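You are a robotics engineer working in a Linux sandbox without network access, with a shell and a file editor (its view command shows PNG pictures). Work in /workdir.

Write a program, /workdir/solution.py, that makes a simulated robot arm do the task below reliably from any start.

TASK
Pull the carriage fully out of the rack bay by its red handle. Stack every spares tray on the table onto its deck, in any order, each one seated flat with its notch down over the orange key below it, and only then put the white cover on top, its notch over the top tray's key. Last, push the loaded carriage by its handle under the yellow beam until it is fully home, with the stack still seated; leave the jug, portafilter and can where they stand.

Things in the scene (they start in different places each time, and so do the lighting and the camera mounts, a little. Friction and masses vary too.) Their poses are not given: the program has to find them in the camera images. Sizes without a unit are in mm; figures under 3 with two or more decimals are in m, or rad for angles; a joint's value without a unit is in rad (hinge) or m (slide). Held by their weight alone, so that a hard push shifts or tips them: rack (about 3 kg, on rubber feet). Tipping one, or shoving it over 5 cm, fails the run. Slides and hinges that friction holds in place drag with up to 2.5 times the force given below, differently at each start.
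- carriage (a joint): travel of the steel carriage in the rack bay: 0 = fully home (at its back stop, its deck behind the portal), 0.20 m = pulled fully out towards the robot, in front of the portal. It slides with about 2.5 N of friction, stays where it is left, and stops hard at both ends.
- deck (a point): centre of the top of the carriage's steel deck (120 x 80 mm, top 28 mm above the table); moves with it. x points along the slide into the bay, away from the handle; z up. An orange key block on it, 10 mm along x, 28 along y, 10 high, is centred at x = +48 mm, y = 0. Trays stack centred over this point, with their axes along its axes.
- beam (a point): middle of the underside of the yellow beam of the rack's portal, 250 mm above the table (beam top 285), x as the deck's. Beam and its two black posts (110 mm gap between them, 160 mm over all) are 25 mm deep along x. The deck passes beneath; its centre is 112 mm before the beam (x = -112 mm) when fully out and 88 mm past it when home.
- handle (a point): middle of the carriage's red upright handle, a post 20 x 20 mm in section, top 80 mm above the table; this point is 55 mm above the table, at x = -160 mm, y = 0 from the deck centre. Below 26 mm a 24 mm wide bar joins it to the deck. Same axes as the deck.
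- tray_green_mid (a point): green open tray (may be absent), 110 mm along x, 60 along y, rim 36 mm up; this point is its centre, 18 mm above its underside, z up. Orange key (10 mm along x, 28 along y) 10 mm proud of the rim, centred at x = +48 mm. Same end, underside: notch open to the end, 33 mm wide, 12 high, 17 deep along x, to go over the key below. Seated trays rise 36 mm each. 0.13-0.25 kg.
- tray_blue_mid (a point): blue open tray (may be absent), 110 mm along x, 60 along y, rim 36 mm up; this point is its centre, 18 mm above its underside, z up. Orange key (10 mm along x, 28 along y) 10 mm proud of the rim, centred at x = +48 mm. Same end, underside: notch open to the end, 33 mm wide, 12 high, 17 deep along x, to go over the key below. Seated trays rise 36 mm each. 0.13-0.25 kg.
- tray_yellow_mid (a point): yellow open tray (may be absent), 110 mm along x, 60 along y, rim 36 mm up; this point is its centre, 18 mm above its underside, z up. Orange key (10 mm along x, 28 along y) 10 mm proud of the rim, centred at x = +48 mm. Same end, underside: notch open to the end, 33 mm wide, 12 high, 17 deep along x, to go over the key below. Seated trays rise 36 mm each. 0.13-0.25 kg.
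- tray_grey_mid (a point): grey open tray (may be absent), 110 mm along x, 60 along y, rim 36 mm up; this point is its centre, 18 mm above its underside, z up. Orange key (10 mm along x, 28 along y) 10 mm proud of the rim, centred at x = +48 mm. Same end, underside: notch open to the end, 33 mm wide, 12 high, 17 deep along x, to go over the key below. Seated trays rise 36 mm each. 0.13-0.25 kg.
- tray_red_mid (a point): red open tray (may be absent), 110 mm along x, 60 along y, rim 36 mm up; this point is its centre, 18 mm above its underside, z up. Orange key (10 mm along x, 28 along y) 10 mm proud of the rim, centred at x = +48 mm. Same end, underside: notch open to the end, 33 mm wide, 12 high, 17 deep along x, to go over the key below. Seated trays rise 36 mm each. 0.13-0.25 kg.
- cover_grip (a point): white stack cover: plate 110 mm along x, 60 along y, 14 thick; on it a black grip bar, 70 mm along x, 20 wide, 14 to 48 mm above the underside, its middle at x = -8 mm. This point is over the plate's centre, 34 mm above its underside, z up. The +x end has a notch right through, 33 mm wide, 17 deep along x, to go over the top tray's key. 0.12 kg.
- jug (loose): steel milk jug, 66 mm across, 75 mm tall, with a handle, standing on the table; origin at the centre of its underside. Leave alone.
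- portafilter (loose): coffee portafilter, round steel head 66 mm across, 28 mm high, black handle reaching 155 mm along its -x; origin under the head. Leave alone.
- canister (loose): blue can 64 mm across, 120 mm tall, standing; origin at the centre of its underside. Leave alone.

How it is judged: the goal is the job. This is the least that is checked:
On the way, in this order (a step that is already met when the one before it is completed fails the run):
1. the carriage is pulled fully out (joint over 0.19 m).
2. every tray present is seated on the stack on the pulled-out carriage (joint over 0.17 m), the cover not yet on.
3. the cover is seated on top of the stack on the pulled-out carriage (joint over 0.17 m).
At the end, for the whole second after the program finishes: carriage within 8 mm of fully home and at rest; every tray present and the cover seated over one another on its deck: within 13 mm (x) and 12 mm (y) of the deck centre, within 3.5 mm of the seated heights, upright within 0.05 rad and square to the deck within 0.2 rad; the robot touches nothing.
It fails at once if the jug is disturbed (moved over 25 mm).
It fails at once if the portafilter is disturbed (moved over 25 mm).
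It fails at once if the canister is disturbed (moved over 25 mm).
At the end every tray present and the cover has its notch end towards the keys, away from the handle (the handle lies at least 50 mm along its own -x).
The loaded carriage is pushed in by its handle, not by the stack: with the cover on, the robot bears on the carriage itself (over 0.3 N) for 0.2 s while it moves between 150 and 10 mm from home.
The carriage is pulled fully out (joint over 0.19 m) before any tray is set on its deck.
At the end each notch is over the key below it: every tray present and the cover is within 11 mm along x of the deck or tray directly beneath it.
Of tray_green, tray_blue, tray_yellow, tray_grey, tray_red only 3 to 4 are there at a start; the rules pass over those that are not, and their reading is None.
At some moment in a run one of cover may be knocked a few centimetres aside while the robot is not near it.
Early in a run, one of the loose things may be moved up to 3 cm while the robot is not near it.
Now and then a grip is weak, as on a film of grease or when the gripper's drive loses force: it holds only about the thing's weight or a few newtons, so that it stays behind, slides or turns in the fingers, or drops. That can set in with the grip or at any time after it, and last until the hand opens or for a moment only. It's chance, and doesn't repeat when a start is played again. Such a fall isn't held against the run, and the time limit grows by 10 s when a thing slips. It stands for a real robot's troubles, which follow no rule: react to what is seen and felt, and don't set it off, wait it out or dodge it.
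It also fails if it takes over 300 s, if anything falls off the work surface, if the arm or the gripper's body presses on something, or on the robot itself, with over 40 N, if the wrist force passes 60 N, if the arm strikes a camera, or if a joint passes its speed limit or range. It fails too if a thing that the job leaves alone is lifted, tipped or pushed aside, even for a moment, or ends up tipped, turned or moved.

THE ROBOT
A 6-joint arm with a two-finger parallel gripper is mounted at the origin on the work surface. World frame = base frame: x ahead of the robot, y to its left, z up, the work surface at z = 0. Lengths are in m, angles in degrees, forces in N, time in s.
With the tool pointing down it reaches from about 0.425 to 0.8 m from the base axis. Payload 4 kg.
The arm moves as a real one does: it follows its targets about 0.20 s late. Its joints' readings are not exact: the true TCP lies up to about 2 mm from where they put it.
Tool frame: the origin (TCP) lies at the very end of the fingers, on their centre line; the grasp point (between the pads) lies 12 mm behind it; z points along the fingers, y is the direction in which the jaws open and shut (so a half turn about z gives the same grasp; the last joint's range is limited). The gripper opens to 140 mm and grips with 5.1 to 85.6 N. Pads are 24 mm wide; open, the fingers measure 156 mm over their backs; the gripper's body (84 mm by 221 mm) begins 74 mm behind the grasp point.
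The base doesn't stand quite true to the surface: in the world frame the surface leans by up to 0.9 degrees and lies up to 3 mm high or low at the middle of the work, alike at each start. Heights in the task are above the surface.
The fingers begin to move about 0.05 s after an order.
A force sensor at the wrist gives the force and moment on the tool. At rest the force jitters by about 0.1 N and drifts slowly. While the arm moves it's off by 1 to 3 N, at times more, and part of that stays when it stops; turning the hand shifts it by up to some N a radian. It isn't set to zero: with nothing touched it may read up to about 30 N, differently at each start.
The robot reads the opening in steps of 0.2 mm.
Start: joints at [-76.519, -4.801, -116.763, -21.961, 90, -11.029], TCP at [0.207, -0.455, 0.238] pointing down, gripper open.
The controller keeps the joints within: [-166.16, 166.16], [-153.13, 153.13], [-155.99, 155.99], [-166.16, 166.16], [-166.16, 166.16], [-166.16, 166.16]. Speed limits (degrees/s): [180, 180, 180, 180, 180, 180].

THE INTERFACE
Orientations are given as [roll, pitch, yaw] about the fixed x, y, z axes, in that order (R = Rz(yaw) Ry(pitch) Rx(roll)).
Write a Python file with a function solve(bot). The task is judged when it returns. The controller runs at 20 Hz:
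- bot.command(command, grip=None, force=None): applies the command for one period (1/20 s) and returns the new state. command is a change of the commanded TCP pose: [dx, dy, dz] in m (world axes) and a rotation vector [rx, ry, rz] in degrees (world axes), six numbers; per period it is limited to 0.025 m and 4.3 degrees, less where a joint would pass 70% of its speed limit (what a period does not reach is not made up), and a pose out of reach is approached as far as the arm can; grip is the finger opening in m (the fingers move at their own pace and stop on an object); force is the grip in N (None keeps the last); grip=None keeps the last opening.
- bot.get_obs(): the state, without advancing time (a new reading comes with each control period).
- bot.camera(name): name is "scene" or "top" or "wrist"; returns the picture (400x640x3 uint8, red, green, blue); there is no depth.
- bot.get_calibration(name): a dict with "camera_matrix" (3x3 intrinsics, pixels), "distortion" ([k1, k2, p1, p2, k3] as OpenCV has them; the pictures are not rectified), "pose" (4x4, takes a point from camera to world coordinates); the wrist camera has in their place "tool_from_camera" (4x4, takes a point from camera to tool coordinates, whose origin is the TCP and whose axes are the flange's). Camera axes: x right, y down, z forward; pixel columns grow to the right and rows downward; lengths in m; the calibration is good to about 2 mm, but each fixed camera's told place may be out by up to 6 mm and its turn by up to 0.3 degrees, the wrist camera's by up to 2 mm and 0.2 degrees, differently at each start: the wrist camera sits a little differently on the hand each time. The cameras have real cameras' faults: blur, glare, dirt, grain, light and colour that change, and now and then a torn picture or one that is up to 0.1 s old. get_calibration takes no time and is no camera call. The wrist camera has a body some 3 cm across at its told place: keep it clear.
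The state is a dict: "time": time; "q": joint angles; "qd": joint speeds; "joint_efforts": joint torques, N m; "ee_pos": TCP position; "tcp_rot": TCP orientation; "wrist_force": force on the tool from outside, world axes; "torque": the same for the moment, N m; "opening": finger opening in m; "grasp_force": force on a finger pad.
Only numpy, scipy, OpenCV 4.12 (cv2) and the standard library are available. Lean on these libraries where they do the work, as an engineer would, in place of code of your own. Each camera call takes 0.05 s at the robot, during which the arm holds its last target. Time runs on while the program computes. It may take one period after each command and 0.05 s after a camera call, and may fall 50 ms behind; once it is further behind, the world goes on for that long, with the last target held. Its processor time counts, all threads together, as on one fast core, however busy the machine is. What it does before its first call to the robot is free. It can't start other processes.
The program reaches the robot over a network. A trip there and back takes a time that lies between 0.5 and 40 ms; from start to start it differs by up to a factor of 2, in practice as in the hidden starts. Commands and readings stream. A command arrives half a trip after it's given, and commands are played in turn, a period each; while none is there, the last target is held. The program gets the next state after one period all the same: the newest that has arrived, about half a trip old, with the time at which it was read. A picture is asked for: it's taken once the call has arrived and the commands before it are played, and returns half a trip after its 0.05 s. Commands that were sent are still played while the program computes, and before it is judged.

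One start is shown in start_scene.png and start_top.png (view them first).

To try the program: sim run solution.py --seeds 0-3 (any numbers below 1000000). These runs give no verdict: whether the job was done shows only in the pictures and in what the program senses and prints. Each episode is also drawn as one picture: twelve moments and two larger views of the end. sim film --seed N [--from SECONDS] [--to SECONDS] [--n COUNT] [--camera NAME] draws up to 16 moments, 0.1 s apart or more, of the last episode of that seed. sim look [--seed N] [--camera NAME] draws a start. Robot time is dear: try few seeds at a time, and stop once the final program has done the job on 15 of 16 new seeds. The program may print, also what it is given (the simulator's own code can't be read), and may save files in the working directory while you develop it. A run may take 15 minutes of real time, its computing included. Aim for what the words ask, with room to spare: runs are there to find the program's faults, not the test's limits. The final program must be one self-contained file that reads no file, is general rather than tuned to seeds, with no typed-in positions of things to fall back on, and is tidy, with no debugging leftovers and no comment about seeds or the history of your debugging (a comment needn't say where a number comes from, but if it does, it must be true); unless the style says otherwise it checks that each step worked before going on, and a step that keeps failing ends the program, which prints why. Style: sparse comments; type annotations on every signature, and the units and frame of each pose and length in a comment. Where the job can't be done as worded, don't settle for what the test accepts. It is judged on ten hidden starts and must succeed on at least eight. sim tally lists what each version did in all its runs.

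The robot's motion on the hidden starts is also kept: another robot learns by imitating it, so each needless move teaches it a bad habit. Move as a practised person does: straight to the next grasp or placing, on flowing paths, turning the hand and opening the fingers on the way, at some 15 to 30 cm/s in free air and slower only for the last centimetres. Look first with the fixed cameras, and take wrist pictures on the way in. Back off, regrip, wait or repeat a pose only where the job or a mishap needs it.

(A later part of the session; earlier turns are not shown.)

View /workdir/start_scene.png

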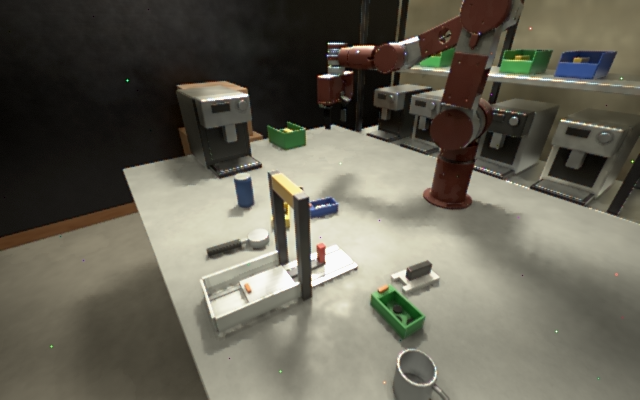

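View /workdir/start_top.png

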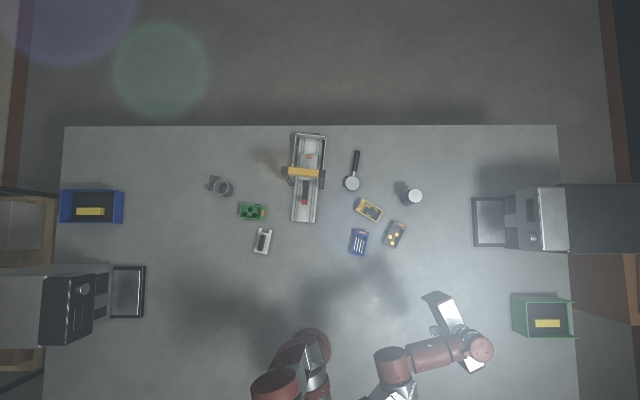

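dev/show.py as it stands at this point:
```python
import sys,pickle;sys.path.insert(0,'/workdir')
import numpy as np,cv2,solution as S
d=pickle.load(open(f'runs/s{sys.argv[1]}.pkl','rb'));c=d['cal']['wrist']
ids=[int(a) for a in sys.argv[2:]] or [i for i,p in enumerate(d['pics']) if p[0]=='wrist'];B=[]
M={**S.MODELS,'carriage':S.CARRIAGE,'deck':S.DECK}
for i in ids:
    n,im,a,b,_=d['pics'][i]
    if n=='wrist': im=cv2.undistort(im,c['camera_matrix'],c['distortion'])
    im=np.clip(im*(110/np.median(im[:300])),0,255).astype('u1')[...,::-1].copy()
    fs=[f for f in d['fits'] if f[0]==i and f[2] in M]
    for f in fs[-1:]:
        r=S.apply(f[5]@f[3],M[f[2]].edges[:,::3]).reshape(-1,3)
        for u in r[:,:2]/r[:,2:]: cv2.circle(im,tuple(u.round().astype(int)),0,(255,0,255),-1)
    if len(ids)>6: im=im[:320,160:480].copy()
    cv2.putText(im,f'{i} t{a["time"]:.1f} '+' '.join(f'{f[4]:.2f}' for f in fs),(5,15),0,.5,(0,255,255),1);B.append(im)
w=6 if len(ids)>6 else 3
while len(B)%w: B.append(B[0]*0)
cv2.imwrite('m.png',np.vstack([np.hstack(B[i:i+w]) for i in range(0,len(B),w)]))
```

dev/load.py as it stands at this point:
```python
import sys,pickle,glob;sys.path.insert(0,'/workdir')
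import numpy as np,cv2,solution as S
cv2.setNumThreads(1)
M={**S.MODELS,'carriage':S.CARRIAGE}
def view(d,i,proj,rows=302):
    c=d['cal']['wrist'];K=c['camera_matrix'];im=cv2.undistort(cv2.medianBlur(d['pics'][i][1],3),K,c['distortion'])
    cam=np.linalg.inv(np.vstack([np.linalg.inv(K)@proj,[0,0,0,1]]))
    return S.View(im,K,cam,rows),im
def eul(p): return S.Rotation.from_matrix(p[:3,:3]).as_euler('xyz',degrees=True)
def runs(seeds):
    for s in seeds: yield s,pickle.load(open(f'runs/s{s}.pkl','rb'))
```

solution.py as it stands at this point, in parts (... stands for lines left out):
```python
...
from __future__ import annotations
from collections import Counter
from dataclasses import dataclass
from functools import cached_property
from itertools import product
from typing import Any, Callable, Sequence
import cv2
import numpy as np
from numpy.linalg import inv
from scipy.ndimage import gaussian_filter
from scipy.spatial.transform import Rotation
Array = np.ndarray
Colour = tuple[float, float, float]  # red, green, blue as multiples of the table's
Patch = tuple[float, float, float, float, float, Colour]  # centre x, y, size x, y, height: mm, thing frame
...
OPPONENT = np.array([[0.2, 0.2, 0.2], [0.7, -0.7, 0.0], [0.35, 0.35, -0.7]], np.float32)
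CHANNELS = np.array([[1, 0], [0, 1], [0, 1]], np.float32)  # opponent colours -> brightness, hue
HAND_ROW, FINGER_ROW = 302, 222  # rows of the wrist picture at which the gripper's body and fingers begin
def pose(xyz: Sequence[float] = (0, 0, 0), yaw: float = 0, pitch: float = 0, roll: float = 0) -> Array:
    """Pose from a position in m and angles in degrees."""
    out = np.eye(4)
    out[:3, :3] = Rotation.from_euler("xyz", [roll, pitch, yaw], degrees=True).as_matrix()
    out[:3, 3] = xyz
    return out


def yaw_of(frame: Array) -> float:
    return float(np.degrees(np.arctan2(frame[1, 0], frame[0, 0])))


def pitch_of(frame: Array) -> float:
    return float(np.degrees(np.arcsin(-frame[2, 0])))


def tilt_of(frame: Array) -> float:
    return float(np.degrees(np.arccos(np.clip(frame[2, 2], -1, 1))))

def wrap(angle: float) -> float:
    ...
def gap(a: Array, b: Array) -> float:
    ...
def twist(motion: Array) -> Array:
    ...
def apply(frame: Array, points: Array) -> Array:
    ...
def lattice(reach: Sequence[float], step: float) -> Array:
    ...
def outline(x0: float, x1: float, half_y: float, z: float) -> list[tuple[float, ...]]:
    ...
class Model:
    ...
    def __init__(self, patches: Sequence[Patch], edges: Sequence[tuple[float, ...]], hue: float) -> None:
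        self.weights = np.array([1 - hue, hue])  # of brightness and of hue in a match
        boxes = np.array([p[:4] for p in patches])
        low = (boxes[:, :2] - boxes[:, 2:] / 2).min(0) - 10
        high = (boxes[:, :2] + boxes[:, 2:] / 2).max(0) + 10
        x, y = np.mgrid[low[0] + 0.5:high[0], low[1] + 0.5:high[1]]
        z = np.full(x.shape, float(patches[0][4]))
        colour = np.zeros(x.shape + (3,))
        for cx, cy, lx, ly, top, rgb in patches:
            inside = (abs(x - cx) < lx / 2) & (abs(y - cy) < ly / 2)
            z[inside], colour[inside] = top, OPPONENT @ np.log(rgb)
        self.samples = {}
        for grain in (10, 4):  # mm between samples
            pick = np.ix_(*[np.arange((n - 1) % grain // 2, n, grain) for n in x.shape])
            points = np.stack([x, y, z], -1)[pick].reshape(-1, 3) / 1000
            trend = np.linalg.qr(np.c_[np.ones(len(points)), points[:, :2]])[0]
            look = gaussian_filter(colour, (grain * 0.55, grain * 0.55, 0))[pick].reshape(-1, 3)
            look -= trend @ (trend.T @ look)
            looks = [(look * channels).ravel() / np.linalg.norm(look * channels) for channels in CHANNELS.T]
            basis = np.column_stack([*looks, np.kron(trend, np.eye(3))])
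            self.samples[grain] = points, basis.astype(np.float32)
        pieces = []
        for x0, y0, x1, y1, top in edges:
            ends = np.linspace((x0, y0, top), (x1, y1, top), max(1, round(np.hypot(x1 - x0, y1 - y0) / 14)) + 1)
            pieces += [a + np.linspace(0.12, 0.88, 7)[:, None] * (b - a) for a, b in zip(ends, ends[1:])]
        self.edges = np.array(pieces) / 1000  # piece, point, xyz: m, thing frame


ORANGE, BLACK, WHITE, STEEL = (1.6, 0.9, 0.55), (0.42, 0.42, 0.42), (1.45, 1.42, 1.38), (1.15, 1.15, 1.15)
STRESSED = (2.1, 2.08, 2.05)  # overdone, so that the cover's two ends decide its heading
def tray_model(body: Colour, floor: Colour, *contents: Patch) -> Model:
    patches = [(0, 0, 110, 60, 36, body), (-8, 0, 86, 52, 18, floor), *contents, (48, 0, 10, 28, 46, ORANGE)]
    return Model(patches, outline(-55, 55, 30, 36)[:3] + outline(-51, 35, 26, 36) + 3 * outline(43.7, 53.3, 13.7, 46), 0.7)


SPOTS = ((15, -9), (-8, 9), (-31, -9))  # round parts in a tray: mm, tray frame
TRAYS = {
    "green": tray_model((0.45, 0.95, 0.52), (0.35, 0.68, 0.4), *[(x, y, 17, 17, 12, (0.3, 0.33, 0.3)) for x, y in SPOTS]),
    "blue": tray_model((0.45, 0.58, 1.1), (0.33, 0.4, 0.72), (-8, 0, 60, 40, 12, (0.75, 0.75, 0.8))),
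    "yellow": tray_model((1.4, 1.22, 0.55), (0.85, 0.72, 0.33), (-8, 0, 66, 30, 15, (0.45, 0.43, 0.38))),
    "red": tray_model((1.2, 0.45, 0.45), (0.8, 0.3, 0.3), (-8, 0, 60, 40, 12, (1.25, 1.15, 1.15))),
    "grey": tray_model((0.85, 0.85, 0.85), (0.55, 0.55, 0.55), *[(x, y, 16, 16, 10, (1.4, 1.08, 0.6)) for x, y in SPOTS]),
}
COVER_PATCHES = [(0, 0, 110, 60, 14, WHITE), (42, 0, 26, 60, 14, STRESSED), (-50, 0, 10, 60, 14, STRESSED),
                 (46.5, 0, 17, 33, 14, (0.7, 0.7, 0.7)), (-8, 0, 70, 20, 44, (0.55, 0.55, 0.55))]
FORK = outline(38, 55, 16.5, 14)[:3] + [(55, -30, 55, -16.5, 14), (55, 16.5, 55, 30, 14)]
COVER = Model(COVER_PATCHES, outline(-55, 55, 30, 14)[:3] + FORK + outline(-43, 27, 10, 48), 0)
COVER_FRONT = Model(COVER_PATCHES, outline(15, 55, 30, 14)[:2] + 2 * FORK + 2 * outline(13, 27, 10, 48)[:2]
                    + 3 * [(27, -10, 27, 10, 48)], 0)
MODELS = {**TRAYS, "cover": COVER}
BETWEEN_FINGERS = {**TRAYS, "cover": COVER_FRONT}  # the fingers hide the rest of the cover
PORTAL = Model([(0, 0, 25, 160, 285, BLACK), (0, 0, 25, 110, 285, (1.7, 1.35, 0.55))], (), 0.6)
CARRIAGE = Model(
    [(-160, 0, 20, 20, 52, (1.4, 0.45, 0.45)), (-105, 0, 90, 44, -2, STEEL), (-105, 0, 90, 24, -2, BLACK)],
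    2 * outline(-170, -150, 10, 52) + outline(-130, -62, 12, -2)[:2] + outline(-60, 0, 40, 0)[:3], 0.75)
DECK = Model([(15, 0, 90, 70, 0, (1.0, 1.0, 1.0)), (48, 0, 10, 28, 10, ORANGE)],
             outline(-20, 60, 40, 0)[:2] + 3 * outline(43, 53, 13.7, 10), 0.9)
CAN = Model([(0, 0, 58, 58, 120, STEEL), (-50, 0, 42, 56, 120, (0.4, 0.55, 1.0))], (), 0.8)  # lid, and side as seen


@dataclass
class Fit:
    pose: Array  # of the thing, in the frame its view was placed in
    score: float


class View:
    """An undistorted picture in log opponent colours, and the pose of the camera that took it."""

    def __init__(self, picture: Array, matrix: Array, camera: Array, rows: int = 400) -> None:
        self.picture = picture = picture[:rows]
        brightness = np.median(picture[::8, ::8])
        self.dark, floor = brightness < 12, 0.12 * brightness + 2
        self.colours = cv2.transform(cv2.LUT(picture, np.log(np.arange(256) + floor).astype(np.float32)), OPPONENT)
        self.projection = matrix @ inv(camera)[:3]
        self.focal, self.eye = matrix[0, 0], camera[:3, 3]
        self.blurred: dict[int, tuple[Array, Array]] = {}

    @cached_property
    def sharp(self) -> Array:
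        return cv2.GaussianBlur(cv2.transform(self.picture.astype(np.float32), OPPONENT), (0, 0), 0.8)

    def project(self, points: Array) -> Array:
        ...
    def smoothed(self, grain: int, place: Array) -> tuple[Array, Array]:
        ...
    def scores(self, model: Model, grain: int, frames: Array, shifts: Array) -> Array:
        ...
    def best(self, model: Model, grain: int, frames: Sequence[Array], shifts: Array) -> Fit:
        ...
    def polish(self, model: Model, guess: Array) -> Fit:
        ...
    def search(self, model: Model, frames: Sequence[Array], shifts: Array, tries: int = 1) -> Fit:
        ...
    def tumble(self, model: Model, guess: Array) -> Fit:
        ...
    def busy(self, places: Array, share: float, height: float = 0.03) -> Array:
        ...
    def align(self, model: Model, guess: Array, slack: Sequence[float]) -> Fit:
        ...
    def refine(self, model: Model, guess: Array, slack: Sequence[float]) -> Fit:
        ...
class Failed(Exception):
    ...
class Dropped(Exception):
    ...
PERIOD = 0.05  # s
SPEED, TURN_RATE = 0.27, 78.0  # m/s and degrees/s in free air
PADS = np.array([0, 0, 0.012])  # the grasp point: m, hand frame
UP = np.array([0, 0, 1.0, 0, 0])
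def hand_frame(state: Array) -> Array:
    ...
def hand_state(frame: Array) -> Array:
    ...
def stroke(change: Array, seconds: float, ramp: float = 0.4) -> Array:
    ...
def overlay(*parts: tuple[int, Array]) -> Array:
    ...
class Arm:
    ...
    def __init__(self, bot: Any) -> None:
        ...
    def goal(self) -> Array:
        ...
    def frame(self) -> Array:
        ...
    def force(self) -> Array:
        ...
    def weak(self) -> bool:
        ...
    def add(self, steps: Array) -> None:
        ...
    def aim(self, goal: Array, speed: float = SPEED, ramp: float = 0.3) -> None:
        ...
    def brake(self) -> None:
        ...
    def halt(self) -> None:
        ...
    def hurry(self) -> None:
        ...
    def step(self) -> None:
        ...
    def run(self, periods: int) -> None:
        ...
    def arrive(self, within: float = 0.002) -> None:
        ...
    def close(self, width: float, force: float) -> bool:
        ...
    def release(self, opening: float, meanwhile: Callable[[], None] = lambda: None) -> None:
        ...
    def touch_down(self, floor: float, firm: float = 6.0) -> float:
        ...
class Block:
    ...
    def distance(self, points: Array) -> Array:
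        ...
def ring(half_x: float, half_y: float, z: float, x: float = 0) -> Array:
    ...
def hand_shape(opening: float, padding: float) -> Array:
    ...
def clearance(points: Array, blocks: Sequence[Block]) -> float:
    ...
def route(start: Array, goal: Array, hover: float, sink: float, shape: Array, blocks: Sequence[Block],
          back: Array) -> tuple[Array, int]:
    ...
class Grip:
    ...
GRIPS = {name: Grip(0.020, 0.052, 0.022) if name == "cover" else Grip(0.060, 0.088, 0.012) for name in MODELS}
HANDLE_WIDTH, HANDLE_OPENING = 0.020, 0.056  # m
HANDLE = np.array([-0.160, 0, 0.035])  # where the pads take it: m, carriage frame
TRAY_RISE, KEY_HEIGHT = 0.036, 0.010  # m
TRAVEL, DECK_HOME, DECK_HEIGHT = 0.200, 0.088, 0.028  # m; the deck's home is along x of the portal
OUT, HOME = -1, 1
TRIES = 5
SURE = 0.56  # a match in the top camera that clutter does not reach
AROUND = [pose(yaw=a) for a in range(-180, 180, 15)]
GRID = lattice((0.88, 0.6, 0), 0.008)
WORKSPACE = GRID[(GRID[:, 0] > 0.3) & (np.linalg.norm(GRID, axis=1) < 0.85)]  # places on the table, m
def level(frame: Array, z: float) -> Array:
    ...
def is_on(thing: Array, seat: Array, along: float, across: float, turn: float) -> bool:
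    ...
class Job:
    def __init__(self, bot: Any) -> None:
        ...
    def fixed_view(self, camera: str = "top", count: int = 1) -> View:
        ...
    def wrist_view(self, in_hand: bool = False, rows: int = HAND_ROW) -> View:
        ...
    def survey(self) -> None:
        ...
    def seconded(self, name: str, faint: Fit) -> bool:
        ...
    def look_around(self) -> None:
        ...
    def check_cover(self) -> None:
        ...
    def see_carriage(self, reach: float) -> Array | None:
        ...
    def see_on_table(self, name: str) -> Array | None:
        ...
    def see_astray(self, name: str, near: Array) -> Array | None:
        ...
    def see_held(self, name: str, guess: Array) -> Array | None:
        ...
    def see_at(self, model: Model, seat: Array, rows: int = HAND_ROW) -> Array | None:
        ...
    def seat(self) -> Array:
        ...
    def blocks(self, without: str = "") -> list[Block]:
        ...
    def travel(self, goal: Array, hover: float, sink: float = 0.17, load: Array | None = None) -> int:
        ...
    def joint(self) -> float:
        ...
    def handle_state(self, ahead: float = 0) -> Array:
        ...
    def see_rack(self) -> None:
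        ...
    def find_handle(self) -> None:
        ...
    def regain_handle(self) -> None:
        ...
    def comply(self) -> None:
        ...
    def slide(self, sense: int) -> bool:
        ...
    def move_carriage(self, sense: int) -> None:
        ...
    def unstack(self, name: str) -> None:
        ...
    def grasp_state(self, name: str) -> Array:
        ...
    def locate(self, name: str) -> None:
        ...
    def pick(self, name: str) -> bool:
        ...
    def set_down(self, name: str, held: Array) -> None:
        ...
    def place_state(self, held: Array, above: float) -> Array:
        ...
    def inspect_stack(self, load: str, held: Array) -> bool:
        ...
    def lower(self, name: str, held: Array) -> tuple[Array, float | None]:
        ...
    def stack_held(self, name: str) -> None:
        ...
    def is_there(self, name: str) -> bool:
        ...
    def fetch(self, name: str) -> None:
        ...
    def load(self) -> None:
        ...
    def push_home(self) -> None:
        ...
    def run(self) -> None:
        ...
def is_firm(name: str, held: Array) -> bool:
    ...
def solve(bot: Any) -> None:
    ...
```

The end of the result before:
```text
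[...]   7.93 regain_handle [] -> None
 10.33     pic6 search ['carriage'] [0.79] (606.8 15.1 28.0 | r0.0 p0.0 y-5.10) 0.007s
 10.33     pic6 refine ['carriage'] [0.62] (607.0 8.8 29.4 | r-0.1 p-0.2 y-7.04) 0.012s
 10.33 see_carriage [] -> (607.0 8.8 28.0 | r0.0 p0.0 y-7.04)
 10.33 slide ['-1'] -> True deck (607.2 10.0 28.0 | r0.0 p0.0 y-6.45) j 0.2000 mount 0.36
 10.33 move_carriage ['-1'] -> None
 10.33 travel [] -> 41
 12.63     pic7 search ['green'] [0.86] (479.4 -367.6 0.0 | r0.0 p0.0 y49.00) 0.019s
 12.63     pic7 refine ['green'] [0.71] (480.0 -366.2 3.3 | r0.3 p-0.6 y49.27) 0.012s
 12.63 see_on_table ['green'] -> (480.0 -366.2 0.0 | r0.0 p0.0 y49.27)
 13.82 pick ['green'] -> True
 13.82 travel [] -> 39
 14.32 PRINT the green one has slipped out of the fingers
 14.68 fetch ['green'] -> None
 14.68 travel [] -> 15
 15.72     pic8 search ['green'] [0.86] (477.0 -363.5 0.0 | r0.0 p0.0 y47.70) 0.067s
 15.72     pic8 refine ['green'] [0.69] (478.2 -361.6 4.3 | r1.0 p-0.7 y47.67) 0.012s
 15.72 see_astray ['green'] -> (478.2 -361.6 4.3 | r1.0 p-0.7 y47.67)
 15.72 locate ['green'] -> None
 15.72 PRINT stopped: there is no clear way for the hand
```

```bash
cd /workdir && grep -n "PRINT" runs/s21.txt | head -20; python3 dev/show.py 21 15 16 17 21 22 23 && cp m.png m21.png && python3 dev/show.py 20 30 31 32 && python3 -c "
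import cv2,numpy as np
cv2.imwrite('m.png',np.vstack([cv2.imread('m21.png'),cv2.imread('m.png')]))"
```

View /workdir/m.png

```text
21:  6.37 PRINT the grip on the handle failed; taking it again
38: 15.02 PRINT the grip on the yellow one is not sound
40: 15.37 PRINT the yellow one has slipped out of the fingers
79: 28.69 PRINT the green one has slipped out of the fingers
102: 35.83 PRINT missed the green one
137: 45.34 PRINT the grip on the green one is not sound
152: 55.70 PRINT the green one has slipped out of the fingers
175: 61.37 PRINT missed the green one
177: 61.67 PRINT stopped: the green one cannot be seated on the stack
```

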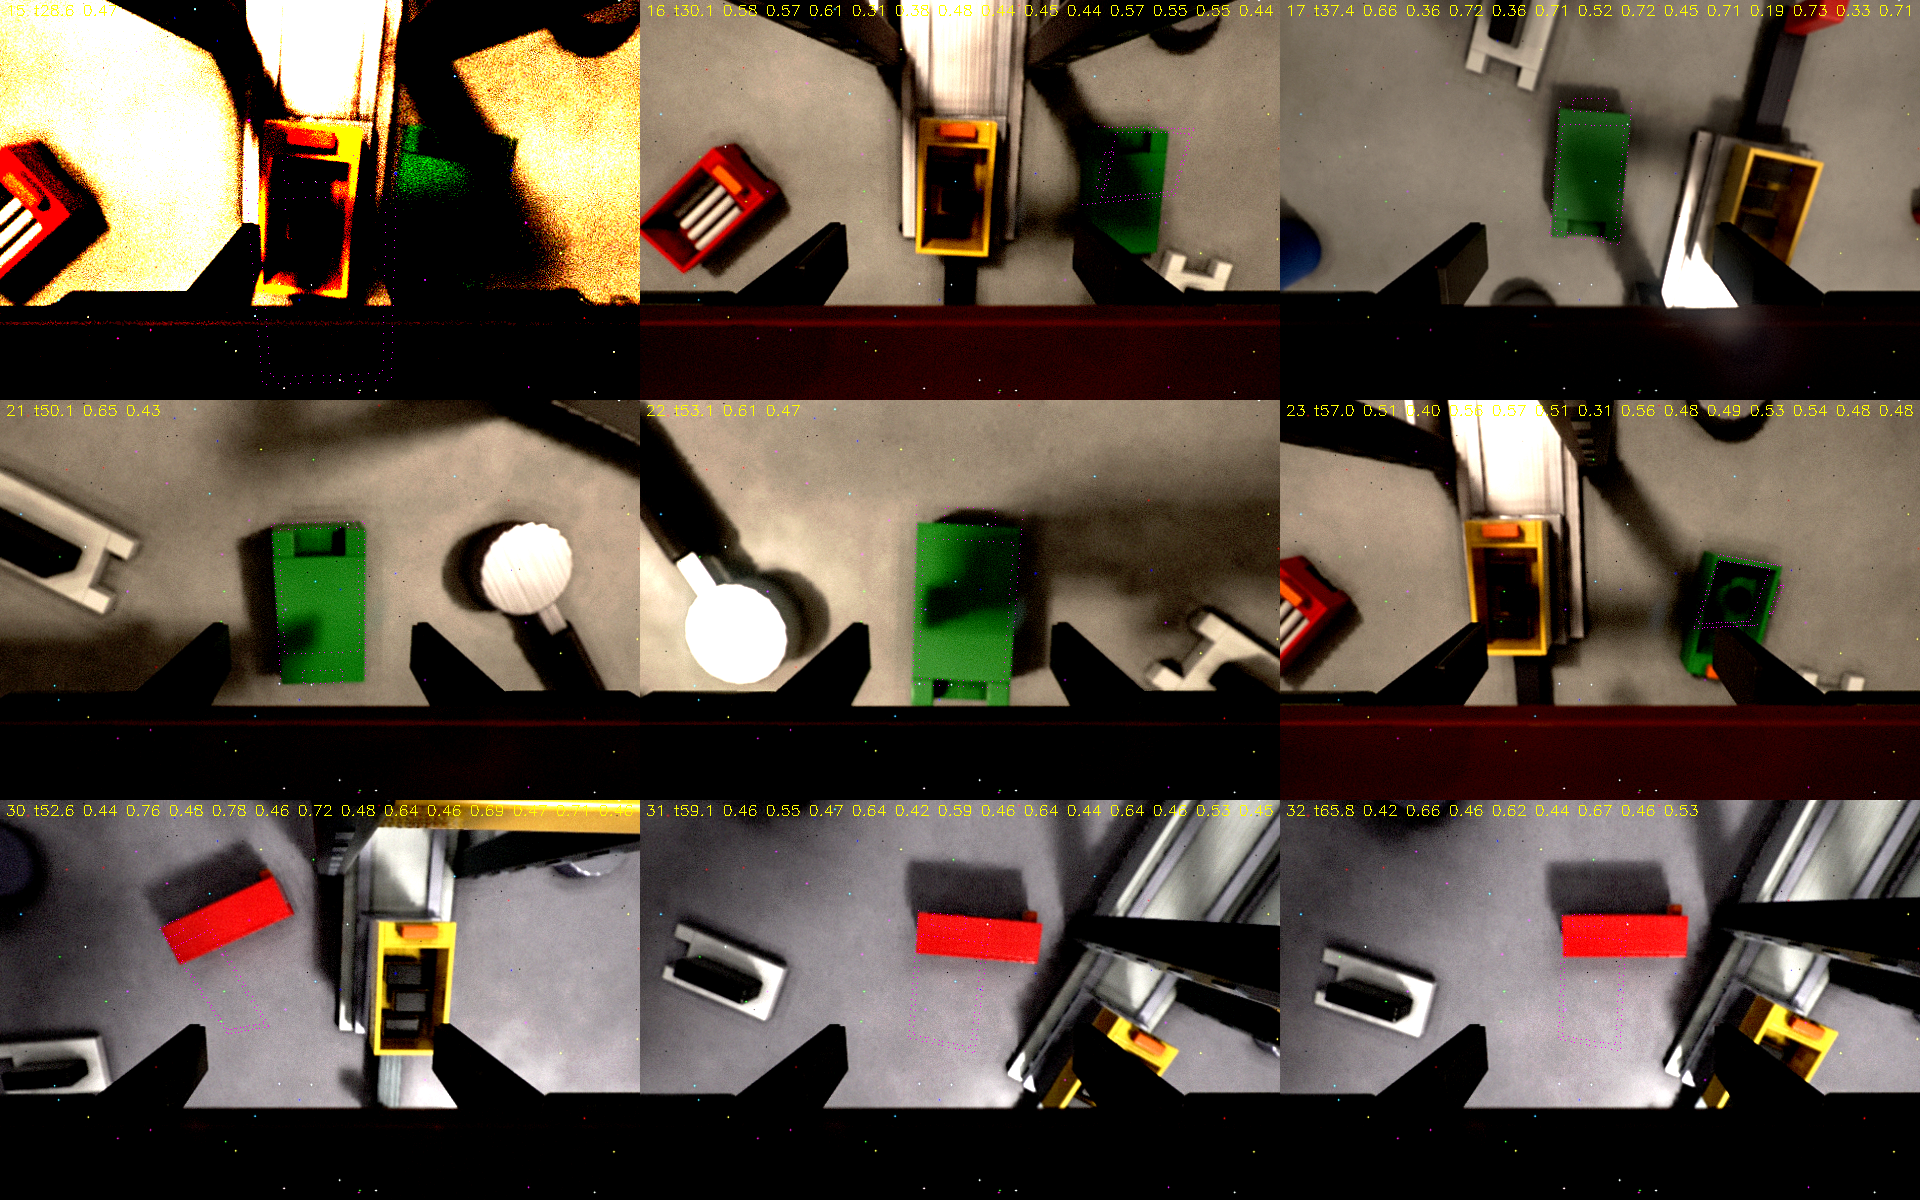

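```bash
cd /workdir && cp solution.py dev/v3.py && cat dev/ed.py && cat > dev/e1.py <<'E'
import sys;sys.path.insert(0,'dev')
from ed import *
sub('''def pitch_of(frame: Array) -> float:
    return float(np.degrees(np.arcsin(-frame[2, 0])))''','''def pitch_of(frame: Array) -> float:
    return float(np.degrees(np.arctan2(-frame[2, 0], frame[2, 2])))''')
sub('''def yaw_of(frame: Array) -> float:
    return float(np.degrees(np.arctan2(frame[1, 0], frame[0, 0])))
''','''def yaw_of(frame: Array, axis: int = 0) -> float:
    """Heading of the frame's x (or another) axis, degrees."""
    return float(np.degrees(np.arctan2(frame[1, axis], frame[0, axis])))
''')
sub('''            looks = [(look * channels).ravel() / np.linalg.norm(look * channels) for channels in CHANNELS.T]''',
'''            looks = [(look * part).ravel() / (np.linalg.norm(look * part) + 1e-6) for part in CHANNELS.T]''')
sub('''        self.weights = np.array([1 - hue, hue])  # of brightness and of hue in a match
''','''        self.weights = np.array([1 - hue, hue])  # of brightness and of hue in a match
        self.body: Colour = patches[0][5]
''')
sub('''CAN = Model([(0, 0, 58, 58, 120, STEEL), (-50, 0, 42, 56, 120, (0.4, 0.55, 1.0))], (), 0.8)  # lid, and side as seen
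''','''CAN = Model([(0, 0, 58, 58, 120, STEEL), (-50, 0, 42, 56, 120, (0.4, 0.55, 1.0))], (), 0.8)  # lid, and side as seen


def overturned(name: str) -> list[tuple[Model, Array]]:
    """Looks of a thing on its back and on either side, each with the thing's pose in that model's frame."""
    body = MODELS[name].body
    notch = tuple(0.6 * c for c in body)
    if name == "cover":  # on its side it rests on the edges of the plate and of the bar
        out = [(Model([(0, 0, 110, 60, 48, body), (46.5, 0, 17, 33, 48, notch)], (), 0), pose((0, 0, 0.048), roll=180))]
        return out + [(Model([(0, -6 * s, 110, 42, 40, body), (46.5, 0, 17, 17, 33, notch),
                              (-8, -37 * s, 70, 20, 22, BLACK)], (), 0), pose((0, 0, 0.033), roll=120 * s))
                      for s in (1, -1)]
    hue = 0.2 if name == "grey" else 0.7
    out = [(Model([(0, 0, 110, 60, 41, body), (46.5, 0, 17, 33, 41, notch)], (), hue), pose((0, 0, 0.041), roll=180))]
    return out + [(Model([(0, 0, 110, 36, 60, body), (48, -23 * s, 10, 10, 44, ORANGE)], (), hue),
                   pose((0, 0.018 * s, 0.03), roll=90 * s)) for s in (1, -1)]


OVERTURNED = {name: overturned(name) for name in MODELS}
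''')
E
python3 dev/e1.py && cat > dev/t_rest.py <<'E'
import sys,glob;sys.path.insert(0,'dev')
from load import *
seeds=sorted(int(f[6:-4]) for f in glob.glob('runs/s*.pkl'))
for s,d in runs(seeds):
    done=set()
    for f in d['fits']:
        i=f[0]
        if f[1]=='search' and f[2] in S.MODELS and d['pics'][i][0]=='wrist' and i not in done and abs(f[3][2,3])<1e-6:
            done.add(i);v,_=view(d,i,f[5]);pl=S.lattice((.08,.08,0),.008)+(*f[3][:2,3],0)
            up=v.search(S.MODELS[f[2]],S.AROUND,pl,2);e=v.refine(S.MODELS[f[2]],up.pose,(3,3,6,5,5,3))
            r=[v.search(m,S.AROUND,pl,2) for m,_ in S.OVERTURNED[f[2]]]
            print(s,i,f[2],'up %.2f e%.2f'%(up.score,e.score),' '.join('%.2f'%x.score for x in r),'<<<' if max(x.score for x in r)>up.score else '')
E
python3 dev/t_rest.py
```

```text
def sub(a,b,n=1):
    s=open('/workdir/solution.py').read()
    assert s.count(a)>=1,('missing',a)
    assert n==0 or s.count(a)==n,('many',a)
    open('/workdir/solution.py','w').write(s.replace(a,b))
def between(a,b,new):
    s=open('/workdir/solution.py').read();i=s.index(a);j=s.index(b,i)
    open('/workdir/solution.py','w').write(s[:i]+new+s[j:])
1 6 grey up 0.81 e0.62 0.47 0.58 0.55 
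1 11 yellow up 0.80 e0.88 0.47 0.40 0.38 
1 16 blue up 0.75 e0.97 0.50 0.39 0.39 
1 21 red up 0.75 e0.88 0.40 0.45 0.46 
1 26 cover up 0.69 e0.76 0.63 0.66 0.64 
3 6 grey up 0.73 e0.52 0.51 0.56 0.55 
3 11 green up 0.86 e0.90 0.66 0.51 0.50 
3 16 yellow up 0.85 e0.86 0.62 0.47 0.49 
3 21 blue up 0.89 e0.90 0.54 0.49 0.48 
3 23 blue up 0.87 e0.88 0.57 0.56 0.55 
3 28 cover up 0.74 e0.84 0.59 0.59 0.64 
4 10 green up 0.88 e0.83 0.68 0.48 0.48 
4 15 red up 0.90 e0.74 0.61 0.52 0.52 
4 20 grey up 0.81 e0.64 0.55 0.45 0.49 
4 25 cover up 0.77 e0.82 0.61 0.60 0.63 
6 10 blue up 0.88 e0.83 0.54 0.53 0.53 
6 15 green up 0.86 e0.83 0.65 0.49 0.50 
6 20 yellow up 0.89 e0.84 0.55 0.49 0.47 
6 25 red up 0.89 e0.79 0.58 0.49 0.48 
6 30 cover up 0.75 e0.89 0.60 0.65 0.63 
8 6 green up 0.86 e0.84 0.65 0.47 0.49 
8 11 yellow up 0.90 e0.86 0.55 0.46 0.45 
8 13 yellow up 0.71 e0.91 0.46 0.39 0.38 
8 18 blue up 0.91 e0.88 0.55 0.45 0.46 
8 23 cover up 0.77 e0.92 0.60 0.62 0.71 
8 30 cover up 0.50 e0.39 0.56 0.70 0.65 <<<
9 7 green up 0.77 e0.91 0.61 0.54 0.54 
9 12 red up 0.79 e0.88 0.49 0.45 0.46 
9 17 blue up 0.83 e0.93 0.52 0.63 0.62 
9 22 cover up 0.75 e0.92 0.65 0.62 0.60 
11 7 blue up 0.90 e0.88 0.62 0.50 0.49 
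11 12 green up 0.87 e0.90 0.67 0.54 0.53 
11 17 yellow up 0.80 e0.71 0.65 0.46 0.51 
11 22 red up 0.88 e0.86 0.61 0.52 0.51 
11 27 cover up 0.79 e0.79 0.56 0.78 0.72 
11 28 cover up 0.76 e0.92 0.60 0.56 0.64 
20 7 grey up 0.67 e0.64 0.48 0.53 0.57 
20 8 grey up 0.62 e0.71 0.49 0.59 0.59 
20 9 grey up 0.69 e0.72 0.38 0.58 0.62 
20 15 yellow up 0.71 e0.83 0.46 0.43 0.40 
20 24 red up 0.78 e0.95 0.39 0.47 0.46 
20 29 red up 0.75 e0.95 0.39 0.46 0.45 
20 30 red up 0.46 e0.72 0.71 0.86 0.86 <<<
20 31 red up 0.42 e0.57 0.72 0.81 0.82 <<<
20 32 red up 0.42 e0.67 0.72 0.80 0.82 <<<
21 7 yellow up 0.72 e0.86 0.36 0.46 0.43 
21 14 green up 0.75 e0.84 0.55 0.51 0.51 
21 16 green up 0.54 e0.29 0.65 0.70 0.71 <<<
21 17 green up 0.71 e0.52 0.85 0.73 0.73 <<<
21 21 green up 0.65 e0.43 0.84 0.71 0.70 <<<
21 22 green up 0.61 e0.48 0.72 0.61 0.62 <<<
21 23 green up 0.51 e0.31 0.42 0.45 0.46 
22 7 red up 0.82 e0.90 0.37 0.48 0.49 
22 14 grey up 0.75 e0.72 0.40 0.55 0.54 
22 17 grey up 0.38 e0.29 0.45 0.69 0.71 <<<
22 23 blue up 0.59 e0.88 0.34 0.43 0.47 
22 28 blue up 0.67 e0.88 0.39 0.48 0.48 
22 29 blue up 0.57 e0.81 0.34 0.37 0.40 
23 7 green up 0.86 e0.76 0.68 0.52 0.51 
23 8 green up 0.86 e0.69 0.68 0.50 0.50
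```

```bash
cd /workdir && cat > dev/t_key.py <<'E'
import sys,glob;sys.path.insert(0,'dev')
from load import *
for s,d in runs([20]):
    done=set()
    for f in d['fits']:
        i=f[0]
        if i in(30,31,32) and i not in done:
            done.add(i);v,_=view(d,i,f[5]);pl=S.lattice((.12,.12,0),.008)+(*f[3][:2,3],0)
            for key in (S.ORANGE,(4,0.9,0.2)):
              for m in [S.Model([(0,0,110,36,60,S.MODELS['red'].body),(48,-23*k,10,10,44,key)],(),.7) for k in(1,-1)]:
                r=v.search(m,S.AROUND,pl,2);r2=v.polish(m,r.pose@S.pose(yaw=180))
                print(i,key,'%.3f %.3f'%(r.score,r2.score),r.pose[:3,3].round(3),S.yaw_of(r.pose))
E
python3 dev/t_key.py; grep -n "hand_state(\|pitch_of(\|yaw_of(" solution.py | cut -c1-150
```

```text
30 (1.6, 0.9, 0.55) 0.857 0.845 [0.647 0.16  0.   ] -63.999999999999986
30 (1.6, 0.9, 0.55) 0.859 0.854 [0.647 0.16  0.   ] -63.999999999999986
30 (4, 0.9, 0.2) 0.812 0.803 [0.648 0.16  0.   ] -62.699999999999996
30 (4, 0.9, 0.2) 0.830 0.806 [0.646 0.16  0.   ] -65.29999999999998
31 (1.6, 0.9, 0.55) 0.807 0.807 [0.648 0.164 0.   ] -61.29999999999999
31 (1.6, 0.9, 0.55) 0.822 0.803 [0.647 0.163 0.   ] -63.999999999999986
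31 (4, 0.9, 0.2) 0.776 0.760 [0.648 0.164 0.   ] -59.99999999999999
31 (4, 0.9, 0.2) 0.791 0.764 [0.647 0.163 0.   ] -63.999999999999986
32 (1.6, 0.9, 0.55) 0.805 0.805 [0.648 0.163 0.   ] 117.39999999999998
32 (1.6, 0.9, 0.55) 0.817 0.798 [0.648 0.163 0.   ] -63.999999999999986
32 (4, 0.9, 0.2) 0.774 0.757 [0.649 0.164 0.   ] -59.99999999999999
32 (4, 0.9, 0.2) 0.785 0.760 [0.647 0.163 0.   ] -63.999999999999986
37:def yaw_of(frame: Array, axis: int = 0) -> float:
42:def pitch_of(frame: Array) -> float:
325:def hand_state(frame: Array) -> Array:
329:    return np.r_[frame[:3, 3], base + np.clip(wrap(yaw_of(frame) - base), -164, 164), -pitch_of(frame)]
426:            goal, self.target = self.target, hand_state(self.frame)
555:    return pose((*frame[:2, 3], z), yaw_of(frame))
561:    return bool((abs(error[:3, 3]) < (along, across, 0.007)).all() and abs(yaw_of(error)) < turn
754:        return hand_state(self.deck @ pose(HANDLE + (ahead, 0, 0), pitch=-lean) @ pose(-PADS))
858:            pitch = pitch_of(thing @ pose(yaw=turn)) - lean
859:            hand = pose(apply(thing, PADS + (shift, 0, grip.height)), yaw_of(thing) + turn, pitch) @ pose(-PADS)
861:            state = hand_state(hand)
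863:            if abs(wrap(state[3] - yaw_of(hand))) < 8 and clearance(points, blocks) > 0.005:
873:            goal = hand_state(level(near, surface + 0.125))
884:            park = hand_state(self.deck @ pose((self.joint() - TRAVEL + HANDLE[0], 0, 0.22)))
937:        goal = hand_state(spot @ inv(level(held, -0.055)))
946:        droop = 0.055 * max(np.sin(np.radians(abs(pitch_of(held)) - 2.5)), 0)  # of a tilted load's lower end
947:        return hand_state(self.seat() @ pose((-held[0, 3], 0, above + droop - held[2, 3])))
998:        held = pose(held[:3, 3] * (1, 0, 1), 180 * (held[0, 0] < 0), pitch_of(held))
1026:        goal = hand_state(level(self.loose[name], 0.135))
1099:    return bool(held[0, 0] > 0 and abs(pitch_of(held)) < 7 and -0.011 < x < 0.016 and z > -GRIPS[name].height - 0.011)
```

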